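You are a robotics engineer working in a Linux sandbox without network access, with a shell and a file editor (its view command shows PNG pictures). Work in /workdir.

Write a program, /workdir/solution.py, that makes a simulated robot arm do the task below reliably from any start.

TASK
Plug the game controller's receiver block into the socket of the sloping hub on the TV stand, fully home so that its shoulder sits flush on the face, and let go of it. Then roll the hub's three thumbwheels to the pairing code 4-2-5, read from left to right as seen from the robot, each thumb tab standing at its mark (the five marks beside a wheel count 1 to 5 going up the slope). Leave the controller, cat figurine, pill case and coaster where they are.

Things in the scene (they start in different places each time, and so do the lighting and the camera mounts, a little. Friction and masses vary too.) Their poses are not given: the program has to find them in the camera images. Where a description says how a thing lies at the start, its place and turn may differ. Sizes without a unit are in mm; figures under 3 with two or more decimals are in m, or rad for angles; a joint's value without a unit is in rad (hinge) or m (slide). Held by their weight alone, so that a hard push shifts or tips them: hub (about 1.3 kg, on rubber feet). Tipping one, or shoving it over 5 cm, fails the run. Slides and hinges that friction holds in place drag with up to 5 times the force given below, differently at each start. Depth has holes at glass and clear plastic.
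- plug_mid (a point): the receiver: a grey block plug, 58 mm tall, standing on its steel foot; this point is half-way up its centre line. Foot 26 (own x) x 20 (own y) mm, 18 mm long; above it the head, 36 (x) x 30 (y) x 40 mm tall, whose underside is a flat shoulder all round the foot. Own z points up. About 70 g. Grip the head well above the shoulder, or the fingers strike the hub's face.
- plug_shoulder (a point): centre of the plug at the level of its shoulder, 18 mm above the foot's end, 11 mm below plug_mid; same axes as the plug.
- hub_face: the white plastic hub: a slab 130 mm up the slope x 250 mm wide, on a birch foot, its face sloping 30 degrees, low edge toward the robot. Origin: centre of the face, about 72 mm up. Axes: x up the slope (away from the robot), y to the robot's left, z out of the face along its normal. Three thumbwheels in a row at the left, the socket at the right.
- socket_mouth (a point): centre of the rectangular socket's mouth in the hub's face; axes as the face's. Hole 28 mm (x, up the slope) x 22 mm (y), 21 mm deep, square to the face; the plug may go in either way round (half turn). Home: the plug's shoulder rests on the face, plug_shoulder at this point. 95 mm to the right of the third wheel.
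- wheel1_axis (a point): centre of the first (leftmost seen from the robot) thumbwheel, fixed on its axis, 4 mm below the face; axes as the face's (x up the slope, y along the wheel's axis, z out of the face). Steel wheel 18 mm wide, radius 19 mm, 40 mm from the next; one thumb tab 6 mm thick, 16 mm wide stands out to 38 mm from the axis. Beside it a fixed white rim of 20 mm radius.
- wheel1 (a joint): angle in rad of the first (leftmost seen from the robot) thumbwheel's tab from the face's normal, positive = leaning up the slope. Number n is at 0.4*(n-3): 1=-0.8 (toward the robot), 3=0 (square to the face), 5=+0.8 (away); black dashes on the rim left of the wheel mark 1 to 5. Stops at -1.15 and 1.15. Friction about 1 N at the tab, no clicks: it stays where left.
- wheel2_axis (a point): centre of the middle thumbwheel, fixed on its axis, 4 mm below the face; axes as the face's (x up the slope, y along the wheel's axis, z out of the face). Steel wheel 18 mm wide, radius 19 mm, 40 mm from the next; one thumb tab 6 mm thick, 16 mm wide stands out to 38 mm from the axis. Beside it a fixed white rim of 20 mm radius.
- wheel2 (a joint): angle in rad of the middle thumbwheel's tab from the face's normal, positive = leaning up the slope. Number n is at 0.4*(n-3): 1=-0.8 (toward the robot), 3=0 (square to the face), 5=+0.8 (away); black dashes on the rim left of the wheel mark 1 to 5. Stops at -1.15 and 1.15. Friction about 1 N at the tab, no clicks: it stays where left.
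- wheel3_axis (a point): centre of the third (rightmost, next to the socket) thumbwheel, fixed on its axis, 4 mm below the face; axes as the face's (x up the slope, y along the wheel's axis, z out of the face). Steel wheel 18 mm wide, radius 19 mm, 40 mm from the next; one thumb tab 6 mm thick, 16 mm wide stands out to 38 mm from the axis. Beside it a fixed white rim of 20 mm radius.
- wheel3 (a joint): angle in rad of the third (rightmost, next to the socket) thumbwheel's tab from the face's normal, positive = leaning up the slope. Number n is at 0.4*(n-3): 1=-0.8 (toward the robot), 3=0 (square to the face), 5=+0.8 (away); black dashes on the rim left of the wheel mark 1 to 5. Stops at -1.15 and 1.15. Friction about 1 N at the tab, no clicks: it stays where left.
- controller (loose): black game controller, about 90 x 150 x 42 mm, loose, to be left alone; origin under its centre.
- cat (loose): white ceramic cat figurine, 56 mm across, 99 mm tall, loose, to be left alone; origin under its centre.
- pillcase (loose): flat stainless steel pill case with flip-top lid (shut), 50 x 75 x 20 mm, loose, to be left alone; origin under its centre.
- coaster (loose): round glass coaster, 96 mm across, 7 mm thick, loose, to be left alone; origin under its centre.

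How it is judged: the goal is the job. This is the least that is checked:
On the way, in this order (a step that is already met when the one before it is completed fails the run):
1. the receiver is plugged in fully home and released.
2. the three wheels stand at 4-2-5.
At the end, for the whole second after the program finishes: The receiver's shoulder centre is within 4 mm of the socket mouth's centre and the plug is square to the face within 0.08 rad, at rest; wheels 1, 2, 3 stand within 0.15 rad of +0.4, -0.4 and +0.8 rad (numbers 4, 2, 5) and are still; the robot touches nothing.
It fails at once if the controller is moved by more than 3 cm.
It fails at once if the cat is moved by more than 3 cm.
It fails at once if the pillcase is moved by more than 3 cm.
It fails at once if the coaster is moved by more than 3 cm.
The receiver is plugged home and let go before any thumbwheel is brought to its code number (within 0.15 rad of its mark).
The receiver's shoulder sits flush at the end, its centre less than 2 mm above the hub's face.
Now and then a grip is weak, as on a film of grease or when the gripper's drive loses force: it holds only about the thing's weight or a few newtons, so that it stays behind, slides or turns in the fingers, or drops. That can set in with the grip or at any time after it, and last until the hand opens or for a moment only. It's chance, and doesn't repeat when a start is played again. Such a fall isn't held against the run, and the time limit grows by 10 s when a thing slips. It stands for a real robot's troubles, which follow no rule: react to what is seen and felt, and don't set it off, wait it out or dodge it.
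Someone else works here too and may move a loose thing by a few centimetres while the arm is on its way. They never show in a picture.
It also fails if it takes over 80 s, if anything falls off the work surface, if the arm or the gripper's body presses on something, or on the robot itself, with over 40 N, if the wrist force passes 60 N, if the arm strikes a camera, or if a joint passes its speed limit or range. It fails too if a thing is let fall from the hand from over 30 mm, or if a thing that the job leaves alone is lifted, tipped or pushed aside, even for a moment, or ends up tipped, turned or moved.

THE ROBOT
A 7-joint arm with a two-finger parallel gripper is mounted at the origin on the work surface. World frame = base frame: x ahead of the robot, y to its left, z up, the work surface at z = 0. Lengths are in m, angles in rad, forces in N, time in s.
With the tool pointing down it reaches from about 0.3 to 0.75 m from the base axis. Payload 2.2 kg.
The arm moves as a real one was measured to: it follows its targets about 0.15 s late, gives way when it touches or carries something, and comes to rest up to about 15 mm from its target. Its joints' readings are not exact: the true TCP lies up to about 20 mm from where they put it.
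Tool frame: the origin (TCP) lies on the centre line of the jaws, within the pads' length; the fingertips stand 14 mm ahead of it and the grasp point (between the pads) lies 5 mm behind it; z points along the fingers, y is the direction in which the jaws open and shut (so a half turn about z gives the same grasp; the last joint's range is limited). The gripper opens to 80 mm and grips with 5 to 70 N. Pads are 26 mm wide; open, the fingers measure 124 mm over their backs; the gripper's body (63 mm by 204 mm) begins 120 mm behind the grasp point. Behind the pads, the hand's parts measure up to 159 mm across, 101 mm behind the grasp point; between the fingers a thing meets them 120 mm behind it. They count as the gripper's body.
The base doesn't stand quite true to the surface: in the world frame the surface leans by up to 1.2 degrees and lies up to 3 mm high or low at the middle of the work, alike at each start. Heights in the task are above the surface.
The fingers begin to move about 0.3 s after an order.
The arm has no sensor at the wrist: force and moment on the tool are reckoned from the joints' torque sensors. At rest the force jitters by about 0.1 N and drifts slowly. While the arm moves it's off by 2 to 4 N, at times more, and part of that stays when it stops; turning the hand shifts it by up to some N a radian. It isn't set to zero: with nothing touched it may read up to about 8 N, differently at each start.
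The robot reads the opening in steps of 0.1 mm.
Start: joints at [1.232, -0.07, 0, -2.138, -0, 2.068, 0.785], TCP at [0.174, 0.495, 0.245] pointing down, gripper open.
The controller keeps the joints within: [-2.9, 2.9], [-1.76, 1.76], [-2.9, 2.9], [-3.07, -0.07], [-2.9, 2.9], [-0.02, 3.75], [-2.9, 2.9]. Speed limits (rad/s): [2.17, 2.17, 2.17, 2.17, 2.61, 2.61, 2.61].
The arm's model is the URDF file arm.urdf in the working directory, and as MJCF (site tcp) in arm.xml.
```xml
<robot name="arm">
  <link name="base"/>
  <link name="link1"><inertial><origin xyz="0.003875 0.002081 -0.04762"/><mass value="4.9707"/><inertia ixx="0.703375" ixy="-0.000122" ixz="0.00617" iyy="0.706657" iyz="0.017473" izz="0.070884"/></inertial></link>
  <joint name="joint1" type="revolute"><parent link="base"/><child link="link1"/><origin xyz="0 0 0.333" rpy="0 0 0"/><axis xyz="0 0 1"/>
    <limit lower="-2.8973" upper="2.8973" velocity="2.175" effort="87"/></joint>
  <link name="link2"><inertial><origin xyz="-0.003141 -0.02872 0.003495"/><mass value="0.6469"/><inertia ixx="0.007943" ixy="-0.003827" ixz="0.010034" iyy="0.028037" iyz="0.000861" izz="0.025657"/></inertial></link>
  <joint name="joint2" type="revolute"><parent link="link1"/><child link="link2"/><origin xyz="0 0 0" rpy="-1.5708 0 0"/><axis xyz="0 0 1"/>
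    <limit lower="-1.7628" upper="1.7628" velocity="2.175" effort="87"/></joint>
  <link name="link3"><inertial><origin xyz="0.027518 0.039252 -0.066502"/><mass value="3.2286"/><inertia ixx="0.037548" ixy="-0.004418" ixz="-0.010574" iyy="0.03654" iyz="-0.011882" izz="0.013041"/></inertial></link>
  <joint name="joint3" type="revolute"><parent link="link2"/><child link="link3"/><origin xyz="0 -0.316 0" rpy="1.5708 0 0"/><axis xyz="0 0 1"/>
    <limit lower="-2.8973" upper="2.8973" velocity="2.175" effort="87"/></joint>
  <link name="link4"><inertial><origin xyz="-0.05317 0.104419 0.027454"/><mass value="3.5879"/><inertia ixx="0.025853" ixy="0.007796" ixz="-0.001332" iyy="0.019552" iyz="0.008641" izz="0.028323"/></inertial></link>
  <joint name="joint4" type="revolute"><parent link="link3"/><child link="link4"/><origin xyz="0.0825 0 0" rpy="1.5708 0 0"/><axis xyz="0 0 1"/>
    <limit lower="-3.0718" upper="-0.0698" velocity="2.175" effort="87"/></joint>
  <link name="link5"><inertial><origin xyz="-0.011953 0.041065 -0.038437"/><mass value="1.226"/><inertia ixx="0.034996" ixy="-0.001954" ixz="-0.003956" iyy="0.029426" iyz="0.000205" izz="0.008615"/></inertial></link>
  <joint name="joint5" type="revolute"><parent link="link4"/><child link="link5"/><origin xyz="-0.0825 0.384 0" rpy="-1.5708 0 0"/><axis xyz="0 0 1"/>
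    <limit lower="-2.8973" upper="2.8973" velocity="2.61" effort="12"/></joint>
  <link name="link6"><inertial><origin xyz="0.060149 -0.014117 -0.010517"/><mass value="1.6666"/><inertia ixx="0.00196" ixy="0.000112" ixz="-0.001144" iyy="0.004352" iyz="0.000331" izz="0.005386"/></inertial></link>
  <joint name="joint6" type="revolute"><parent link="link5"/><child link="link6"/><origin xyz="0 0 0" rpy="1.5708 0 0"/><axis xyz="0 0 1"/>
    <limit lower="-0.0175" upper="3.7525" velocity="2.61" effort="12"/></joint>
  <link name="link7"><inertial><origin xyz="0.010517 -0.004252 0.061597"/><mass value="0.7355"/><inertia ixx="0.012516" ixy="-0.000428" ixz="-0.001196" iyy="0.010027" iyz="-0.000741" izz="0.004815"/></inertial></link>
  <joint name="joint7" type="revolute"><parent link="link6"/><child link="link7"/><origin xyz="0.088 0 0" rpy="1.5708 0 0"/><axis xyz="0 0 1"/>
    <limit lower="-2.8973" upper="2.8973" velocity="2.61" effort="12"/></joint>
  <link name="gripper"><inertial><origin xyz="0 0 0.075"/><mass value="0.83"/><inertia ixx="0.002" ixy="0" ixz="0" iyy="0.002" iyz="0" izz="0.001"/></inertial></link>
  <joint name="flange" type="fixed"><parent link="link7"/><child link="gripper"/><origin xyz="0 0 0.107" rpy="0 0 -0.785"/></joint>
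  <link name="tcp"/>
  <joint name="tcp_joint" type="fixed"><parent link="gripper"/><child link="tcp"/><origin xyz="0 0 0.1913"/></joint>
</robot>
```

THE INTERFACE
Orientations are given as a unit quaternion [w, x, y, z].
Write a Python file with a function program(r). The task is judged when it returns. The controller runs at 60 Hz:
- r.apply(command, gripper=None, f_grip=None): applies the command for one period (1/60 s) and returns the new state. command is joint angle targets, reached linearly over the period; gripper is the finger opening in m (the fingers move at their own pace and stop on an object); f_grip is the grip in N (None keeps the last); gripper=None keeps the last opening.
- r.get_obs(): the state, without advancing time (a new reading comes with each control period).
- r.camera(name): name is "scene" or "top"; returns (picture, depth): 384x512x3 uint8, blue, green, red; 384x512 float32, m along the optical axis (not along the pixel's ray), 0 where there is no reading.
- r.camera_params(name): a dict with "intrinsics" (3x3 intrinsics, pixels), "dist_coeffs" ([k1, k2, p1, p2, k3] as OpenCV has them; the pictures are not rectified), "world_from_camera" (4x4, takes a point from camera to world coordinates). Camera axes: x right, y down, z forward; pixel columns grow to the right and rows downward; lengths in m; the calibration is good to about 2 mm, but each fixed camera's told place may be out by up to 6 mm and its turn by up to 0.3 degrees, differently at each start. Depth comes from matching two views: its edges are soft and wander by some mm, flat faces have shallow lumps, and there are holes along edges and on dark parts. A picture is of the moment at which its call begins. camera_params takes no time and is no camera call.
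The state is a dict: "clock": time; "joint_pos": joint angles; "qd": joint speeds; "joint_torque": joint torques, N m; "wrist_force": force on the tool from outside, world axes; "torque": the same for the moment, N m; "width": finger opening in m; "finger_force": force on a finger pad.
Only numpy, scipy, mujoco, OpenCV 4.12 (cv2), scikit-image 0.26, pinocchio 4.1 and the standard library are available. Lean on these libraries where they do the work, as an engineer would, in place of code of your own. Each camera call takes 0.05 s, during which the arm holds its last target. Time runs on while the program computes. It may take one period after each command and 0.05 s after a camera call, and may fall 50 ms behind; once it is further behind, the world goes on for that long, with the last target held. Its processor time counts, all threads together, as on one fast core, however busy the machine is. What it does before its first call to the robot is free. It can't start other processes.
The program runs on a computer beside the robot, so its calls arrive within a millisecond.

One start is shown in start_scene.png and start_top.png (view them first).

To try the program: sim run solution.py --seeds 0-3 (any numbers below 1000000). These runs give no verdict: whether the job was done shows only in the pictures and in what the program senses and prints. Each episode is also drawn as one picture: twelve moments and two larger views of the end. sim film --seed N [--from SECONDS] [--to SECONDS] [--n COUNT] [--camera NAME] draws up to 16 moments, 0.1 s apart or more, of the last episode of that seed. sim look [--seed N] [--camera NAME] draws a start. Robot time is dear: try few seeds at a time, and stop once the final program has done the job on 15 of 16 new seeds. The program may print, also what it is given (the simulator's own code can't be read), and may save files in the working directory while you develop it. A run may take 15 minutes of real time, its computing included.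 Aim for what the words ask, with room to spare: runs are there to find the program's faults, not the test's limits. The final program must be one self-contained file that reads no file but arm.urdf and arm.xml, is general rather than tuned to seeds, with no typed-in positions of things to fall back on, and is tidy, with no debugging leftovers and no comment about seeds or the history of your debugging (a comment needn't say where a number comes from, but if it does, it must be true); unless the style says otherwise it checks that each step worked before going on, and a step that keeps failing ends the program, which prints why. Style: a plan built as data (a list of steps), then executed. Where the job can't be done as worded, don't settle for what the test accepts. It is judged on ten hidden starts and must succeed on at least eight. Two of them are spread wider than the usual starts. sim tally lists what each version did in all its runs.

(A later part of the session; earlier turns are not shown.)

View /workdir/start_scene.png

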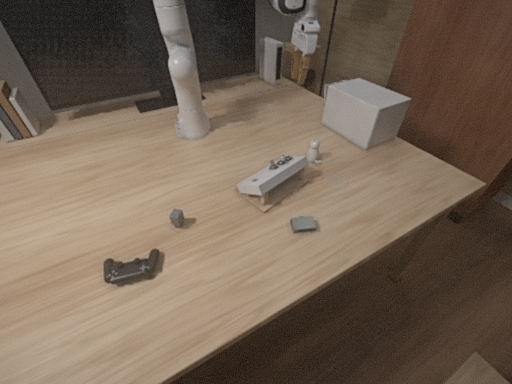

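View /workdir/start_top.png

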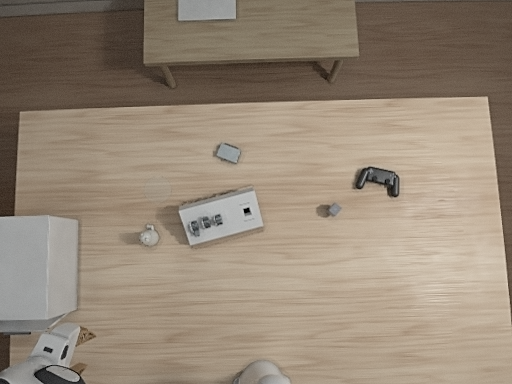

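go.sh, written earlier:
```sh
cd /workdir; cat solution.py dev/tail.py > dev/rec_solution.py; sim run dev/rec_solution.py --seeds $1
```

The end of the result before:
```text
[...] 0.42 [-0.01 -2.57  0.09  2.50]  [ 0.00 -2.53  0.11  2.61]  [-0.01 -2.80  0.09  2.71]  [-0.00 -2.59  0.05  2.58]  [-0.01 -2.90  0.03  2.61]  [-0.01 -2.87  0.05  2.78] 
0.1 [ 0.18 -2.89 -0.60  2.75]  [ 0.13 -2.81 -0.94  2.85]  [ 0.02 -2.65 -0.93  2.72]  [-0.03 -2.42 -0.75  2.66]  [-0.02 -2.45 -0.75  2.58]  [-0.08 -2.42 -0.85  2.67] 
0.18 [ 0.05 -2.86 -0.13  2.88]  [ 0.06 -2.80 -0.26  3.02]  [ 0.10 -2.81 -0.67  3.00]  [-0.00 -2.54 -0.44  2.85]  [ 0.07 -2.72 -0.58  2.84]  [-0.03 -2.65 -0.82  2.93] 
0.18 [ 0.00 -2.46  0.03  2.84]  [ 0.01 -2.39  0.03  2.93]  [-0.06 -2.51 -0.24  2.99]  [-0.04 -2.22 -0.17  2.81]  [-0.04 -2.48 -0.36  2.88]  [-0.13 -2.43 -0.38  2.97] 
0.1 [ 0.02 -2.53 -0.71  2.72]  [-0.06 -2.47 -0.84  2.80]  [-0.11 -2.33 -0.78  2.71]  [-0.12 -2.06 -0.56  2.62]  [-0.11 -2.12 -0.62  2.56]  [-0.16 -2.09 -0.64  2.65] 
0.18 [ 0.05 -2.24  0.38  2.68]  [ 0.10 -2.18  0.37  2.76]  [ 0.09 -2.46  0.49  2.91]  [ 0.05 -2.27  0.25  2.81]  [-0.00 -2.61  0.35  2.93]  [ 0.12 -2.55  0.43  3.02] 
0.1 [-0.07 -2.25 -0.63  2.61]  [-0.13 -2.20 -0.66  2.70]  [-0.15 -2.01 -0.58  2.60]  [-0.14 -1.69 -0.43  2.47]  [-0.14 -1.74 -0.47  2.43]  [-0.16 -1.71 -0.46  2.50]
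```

```bash
cd /workdir; sed -i 's/if fits\[-1\]\[0\] > 0.6:/if fits[-1][0] > (0.5 if height > 0.046 else 0.65):/' solution.py; bash dev/go.sh 0
```

```text
seed 0: stopped at 62.04 s: the program stopped with an error, or used up its computing time (62.04 s, 0.74 s of it while the program computed)
  peaks (forces smoothed over 0.04 s; joint_speed as a share of its limit): {'wrist_N': 14.44, 'joint_speed': 0.52}
  printed:
    Traceback (most recent call last):
      File "/workdir/dev/rec_solution.py", line 1343, in program
        _pk.dump(dict(_L,P={n:r.camera_params(n) for n in CAMERAS}),open('/workdir/dev/rec/%d.pkl'%k,'wb'))
        ~~~~~~~~^^^^^^^^^^^^^^^^^^^^^^^^^^^^^^^^^^^^^^^^^^^^^^^^^^^^^^^^^^^^^^^^^^^^^^^^^^^^^^^^^^^^^^^^^^^
    OSError: [Errno 27] File too large
      0.5 s  survey: hub at [ 0.565 -0.032 -0.293], tabs at -0.57, +0.80, +0.13
      3.0 s  locate plug: on the table at [ 0.484 -0.343  0.019]
      8.7 s  take plug: fingers at 27.4 mm
     11.7 s  present plug: it sits 1.1 mm and 0.01 rad from the planned grip
     15.9 s  insert plug: 17.5 mm deep, 0.6 mm from where it was aimed
     17.5 s  release plug: done
     22.2 s  seat plug: pressed; shoulder -4.0 mm off the face
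     29.5 s  roll wheel 3: tab reads +0.75 rad
     38.8 s  roll wheel 2: failed: the tab reads -0.02 rad, not -0.40
     46.7 s  roll wheel 2: failed: the tab reads -0.02 rad, not -0.40
     54.5 s  roll wheel 2: failed: the tab reads -0.08 rad, not -0.40
     62.0 s  roll wheel 2: failed: the tab reads -0.09 rad, not -0.40
    Giving up: 'roll wheel 2' failed 4 times.
    rec 0
seed 0 drawn, picture: /workdir/pics/film_8_0.png
1 run
```

View /workdir/pics/film_8_0.png

```bash
cd /workdir; ls -la dev/rec; sim film --seed 0 --from 29 --to 39 --n 16
```

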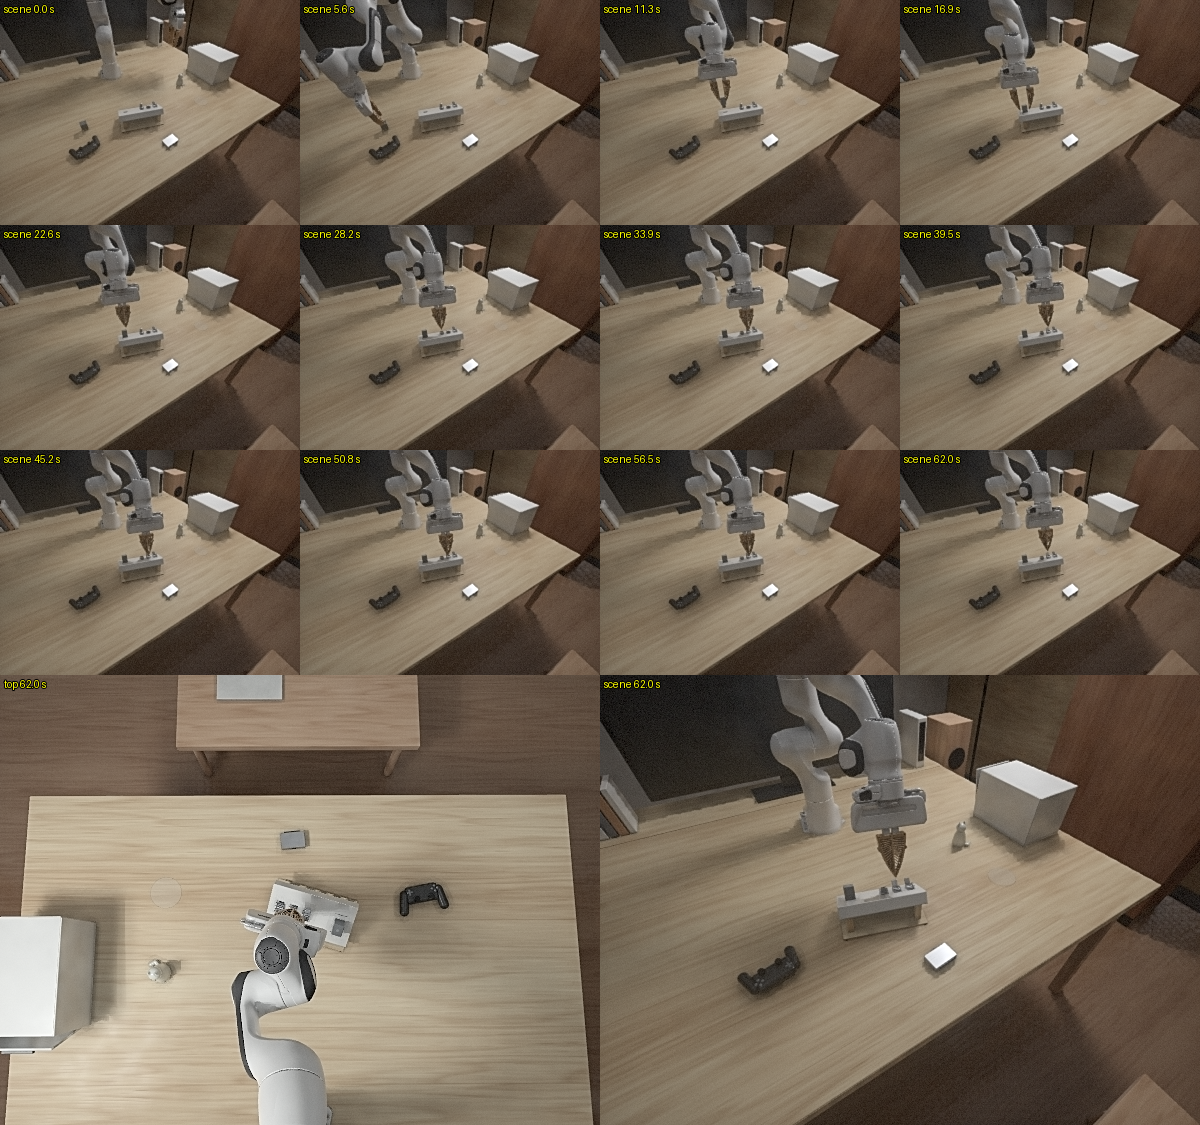

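```text
total 65544
drwxr-xr-x 2 agent agent     4096 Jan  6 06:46 .
drwxr-xr-x 3 agent agent     4096 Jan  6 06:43 ..
-rw-r--r-- 1 agent agent 67108864 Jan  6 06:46 0.pkl
picture: /workdir/pics/part_0_0.png
```

```bash
cd /workdir; sed -i 's/cams={n:(c.picture,c.depth)/cams={n:((c.picture*3).round().astype(np.uint16)[60:330,60:440],(np.clip(c.depth,0,6)*1e4).astype(np.uint16)[60:330,60:440])/' dev/tail.py
cat > dev/rp.py <<'E'
import sys,pickle,time;sys.path[:0]=['dev','.']
from solution import *;from dbg import *
np.set_printoptions(precision=2,suppress=True,linewidth=220)
def load(k):
    return pickle.load(open('dev/rec/%s.pkl'%k,'rb'))
def at(L,i,key='state'):
    l=L['looks'][i];C={n:Camera(L['P'][n]) for n in CAMERAS}
    for n,(p,d) in l['cams'].items():
        if p.dtype==np.uint16:
            pad=((60,54),(60,72));p=np.pad(p.astype(np.float32)/3,pad+((0,0),));d=np.pad(d.astype(np.float32)/1e4,pad)
        C[n].picture,C[n].depth=p,d
    b=Belief(Kinematics(),C);b.restore(l.get(key,l['state']));b.set_hand(l['q'],l['w']);return b
def show(b,c,size=(30,24),z=10,bodies=None):
    V=[Edges(b,n,x) for n in CAMERAS for x in bodies or b.bodies()];V=[v for v in V if len(v.points)]
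    for v in V:v.measure(1.5)
    return np.hstack([draw(b,n,c,size,z,V) for n in CAMERAS])
E
cat > dev/salv.py <<'E'
import pickle
u=pickle._Unpickler(open('dev/rec/0.pkl','rb'))
try:u.load()
except Exception as e:pass
looks=[v for v in u.memo.values() if isinstance(v,dict) and 'cams' in v and 'after' in v];print(len(looks))
d=pickle.load(open('dev/g_0.pkl','rb'))
pickle.dump(dict(looks=looks,P={n:d[n+'_p'] for n in('top','scene')}),open('dev/rec/0.pkl','wb'))
E
python dev/salv.py; cat > dev/s1.py <<'E'
from rp import *
L=load(sys.argv[1]);R=[]
for i,l in enumerate(L['looks']):
    b0=at(L,i);b=at(L,i,'after')
    print(i,'%.1f'%l['t'],'hand innov',twist(b0.frame('hand'),b.frame('hand'))*1e3,'hub',(b.x[b.HUB]-b0.x[b.HUB])*1e3,[(k,m.round().tolist()) for f in l['fits'][-6:] for k,m in f[1].items()])
    if b.plug_on:print('     plug',b.plug_on,b.plug_in_parent()[:3,3]*1e3,b.x[b.PLUG]*1e3)
    if str(i) in sys.argv[2:]:R.append(show(b,b.frame('hand')[:3,3]-(0,0,.015),(30,26),8))
if R:
    R+=[R[0]*0]*(len(R)%2);cv2.imwrite('dev/a.png',np.vstack([np.hstack(R[i:i+2]) for i in range(0,len(R),2)]))
E
python dev/s1.py 0 1 2 3 4 5 6 7 8
```

View /workdir/dev/a.png

```text
10
0 0.3 hand innov [0. 0. 0. 0. 0. 0.] hub [ 564.92  -31.64 -293.17] [('plug', [25.0, 58.0]), ('plug', [25.0, 58.0]), ('plug', [38.0, 60.0]), ('plug', [39.0, 59.0]), ('plug', [33.0, 56.0]), ('plug', [35.0, 51.0])]
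1 2.8 hand innov [ -6.29   1.68 -10.24  -2.55  21.55   7.47] hub [0.62 1.35 0.01] [('plug', [42.0, 59.0]), ('plug', [43.0, 58.0]), ('plug', [25.0, 57.0]), ('plug', [25.0, 57.0]), ('plug', [34.0, 57.0]), ('plug', [43.0, 58.0])]
     plug table [ 484.08 -342.48   17.96] [ -1.02  -6.9   -0.04  -0.38  -0.32 -49.17]
2 5.4 hand innov [-1.4   3.42  1.79  5.31  0.67 14.28] hub [-1.54 -0.45  0.38] [('hand', [31.0, 39.0]), ('hand', [30.0, 38.0]), ('plug', [22.0, 34.0])]
     plug table [ 482.29 -343.6    17.97] [ -2.81  -8.02  -0.03  -0.38  -0.48 -22.71]
3 11.7 hand innov [-0.37 -1.35 -1.01  0.6  -0.04 -1.33] hub [ 0.18 -0.42  0.73] [('hub', [181.0, 210.0]), ('hand', [64.0, 78.0]), ('hand', [64.0, 78.0]), ('plug', [27.0, 42.0]), ('plug', [29.0, 44.0])]
     plug hand [ 5.91 -0.03 26.41] [ 1.45 -0.03 -0.12 -0.28 13.66 -0.07]
4 15.9 hand innov [-0.59 -0.46 -0.84  0.73  0.89 -1.94] hub [ 0.43 -0.53  1.1 ] [('hub', [161.0, 191.0]), ('hand', [66.0, 77.0]), ('hand', [65.0, 76.0]), ('plug', [21.0, 28.0]), ('plug', [21.0, 30.0])]
     plug hand [ 6.35 -0.01 26.61] [  0.29   0.02   0.32   0.01 -12.15   0.04]
5 18.7 hand innov [ 0.53  0.    0.29  0.32 -0.18 -0.22] hub [-0.1  -0.07 -0.07] [('hand', [47.0, 70.0]), ('hand', [47.0, 70.0]), ('plug', [34.0, 46.0]), ('plug', [30.0, 41.0]), ('plug', [33.0, 46.0]), ('plug', [33.0, 45.0])]
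     plug hub [ -0.37 -85.58   1.6 ] [-0.37 -0.58 -4.4  -3.97  9.17 -2.79]
6 29.4 hand innov [ 0.5  -0.52 -0.06 -0.2  -0.17  0.15] hub [ 0.03 -0.33  1.75] [('hub', [144.0, 175.0]), ('hand', [48.0, 71.0]), ('hand', [48.0, 72.0])]
     plug hub [ -0.4  -85.58   1.6 ] [-0.4  -0.58 -4.4  -4.12  8.78 -2.91]
7 38.8 hand innov [ 0.21 -0.29  0.42 -0.53  0.53 -0.48] hub [-0.26 -0.22  0.02] [('hub', [141.0, 180.0]), ('hand', [48.0, 70.0]), ('hand', [48.0, 70.0])]
     plug hub [ -0.41 -85.58   1.57] [-0.41 -0.58 -4.43 -4.07  8.48 -2.91]
8 46.6 hand innov [-0.41  0.15 -0.32 -0.18  0.56  0.29] hub [ 0.02 -0.06  0.71] [('hub', [140.0, 178.0]), ('hand', [48.0, 70.0]), ('hand', [48.0, 70.0])]
     plug hub [ -0.42 -85.59   1.55] [-0.42 -0.59 -4.45 -4.07  8.26 -2.85]
9 54.5 hand innov [ 0.08  0.06 -0.07 -0.07  0.21 -0.1 ] hub [-0.04  0.02 -0.21] [('hub', [142.0, 180.0]), ('hand', [49.0, 70.0]), ('hand', [49.0, 70.0])]
     plug hub [ -0.42 -85.59   1.52] [-0.42 -0.59 -4.48 -4.05  8.06 -2.82]
```

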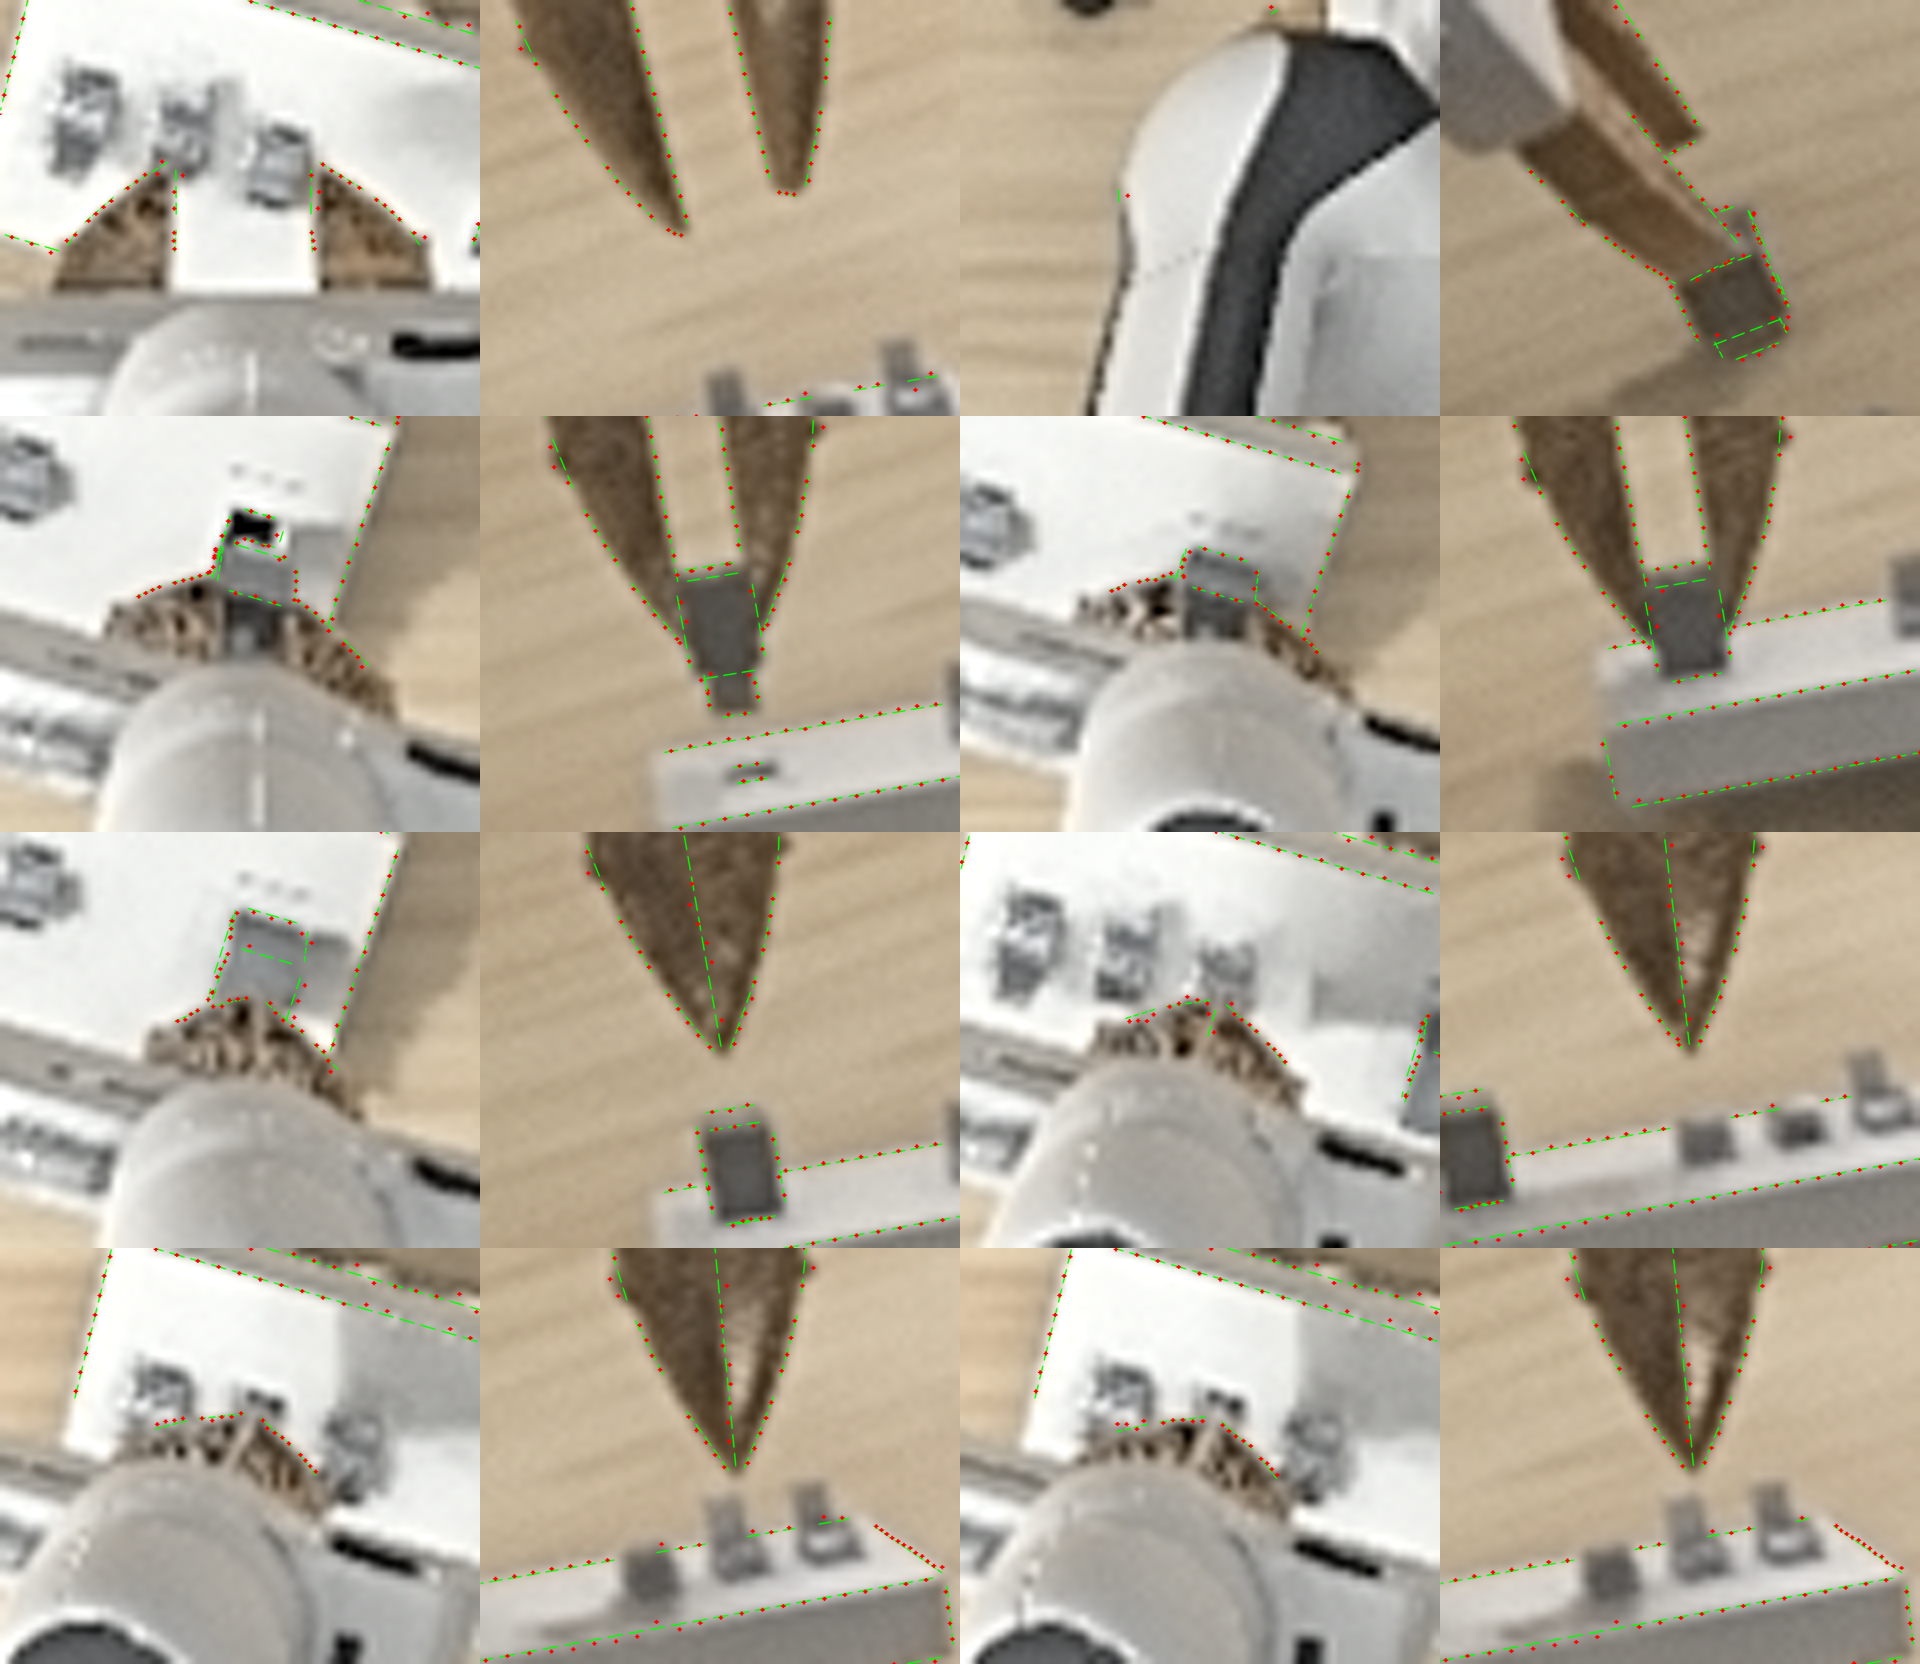

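```bash
cd /workdir; cat > dev/s2.py <<'E'
from rp import *
L=load(sys.argv[1]);R=[]
A=np.arange(-1.2,1.21,.04)
for a in sys.argv[2:]:
    i,w=map(int,a.split(':'));b=at(L,i,'after');ang=L['looks'][i]['tabs'];V=[TabView(b,n,w) for n in CAMERAS];im=np.full((290,700,3),255,np.uint8);o=[]
    for v in V:
        for j in range(3):
            if j!=w and ang[j] is not None:v.fixed=v.with_tab(v.fixed,j,ang[j])
    D=[[v.with_tab(v.fixed,w,x) for x in A] for v in V]
    for c,col in((V[0].depth_misfit(D[0]),(0,0,0)),(V[1].depth_misfit(D[1]),(0,160,0)),(2*V[1].colour_misfit(D[1]),(255,0,0)),(2*V[0].colour_misfit(D[0]),(0,0,255))):
        o.append(A[c.argmin()]);cv2.polylines(im,[np.c_[350+A*280,280-(c-c.min())*2].astype(np.int32)],False,col,2)
    for x in(-.8,-.4,0,.4,.8):cv2.line(im,(int(350+x*280),0),(int(350+x*280),290),(200,200,200))
    print(a,np.array(o),read_tab(b,w,ang))
    up=lambda x:cv2.resize(x,None,fx=10,fy=10,interpolation=cv2.INTER_CUBIC)
    R.append(np.hstack([im]+[up(np.clip(v.picture*1.3,0,255).astype(np.uint8)) for v in V]+[up(cv2.applyColorMap(np.clip((v.blur(v.fixed[0],1.25)-v.depth+.02)/.06*255,0,255).astype(np.uint8),cv2.COLORMAP_TURBO)) for v in V]))
cv2.imwrite('dev/a.png',np.vstack(R))
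for i in(4,5):
    b=at(L,i,'after');print((inv(b.frame('hub'))@b.frame('plug'))[:3,3]*1e3)
E
python dev/s2.py 0 6:2 7:1 8:1 9:1 8:2
```

View /workdir/dev/a.png

```text
6:2 [0.8  0.76 0.76 0.76] 0.7490871471805227
7:1 [ 0.6   0.12 -0.04  0.64] -0.016354653571510988
8:1 [ 0.56  0.08 -0.04  0.64] -0.01915400992826812
9:1 [ 0.48 -0.16 -0.04  0.64] -0.08084704172545114
8:2 [0.76 0.72 0.72 0.96] 0.7322700022133626
[ -0.25 -85.     1.01]
[ -0.37 -85.58   1.6 ]
```

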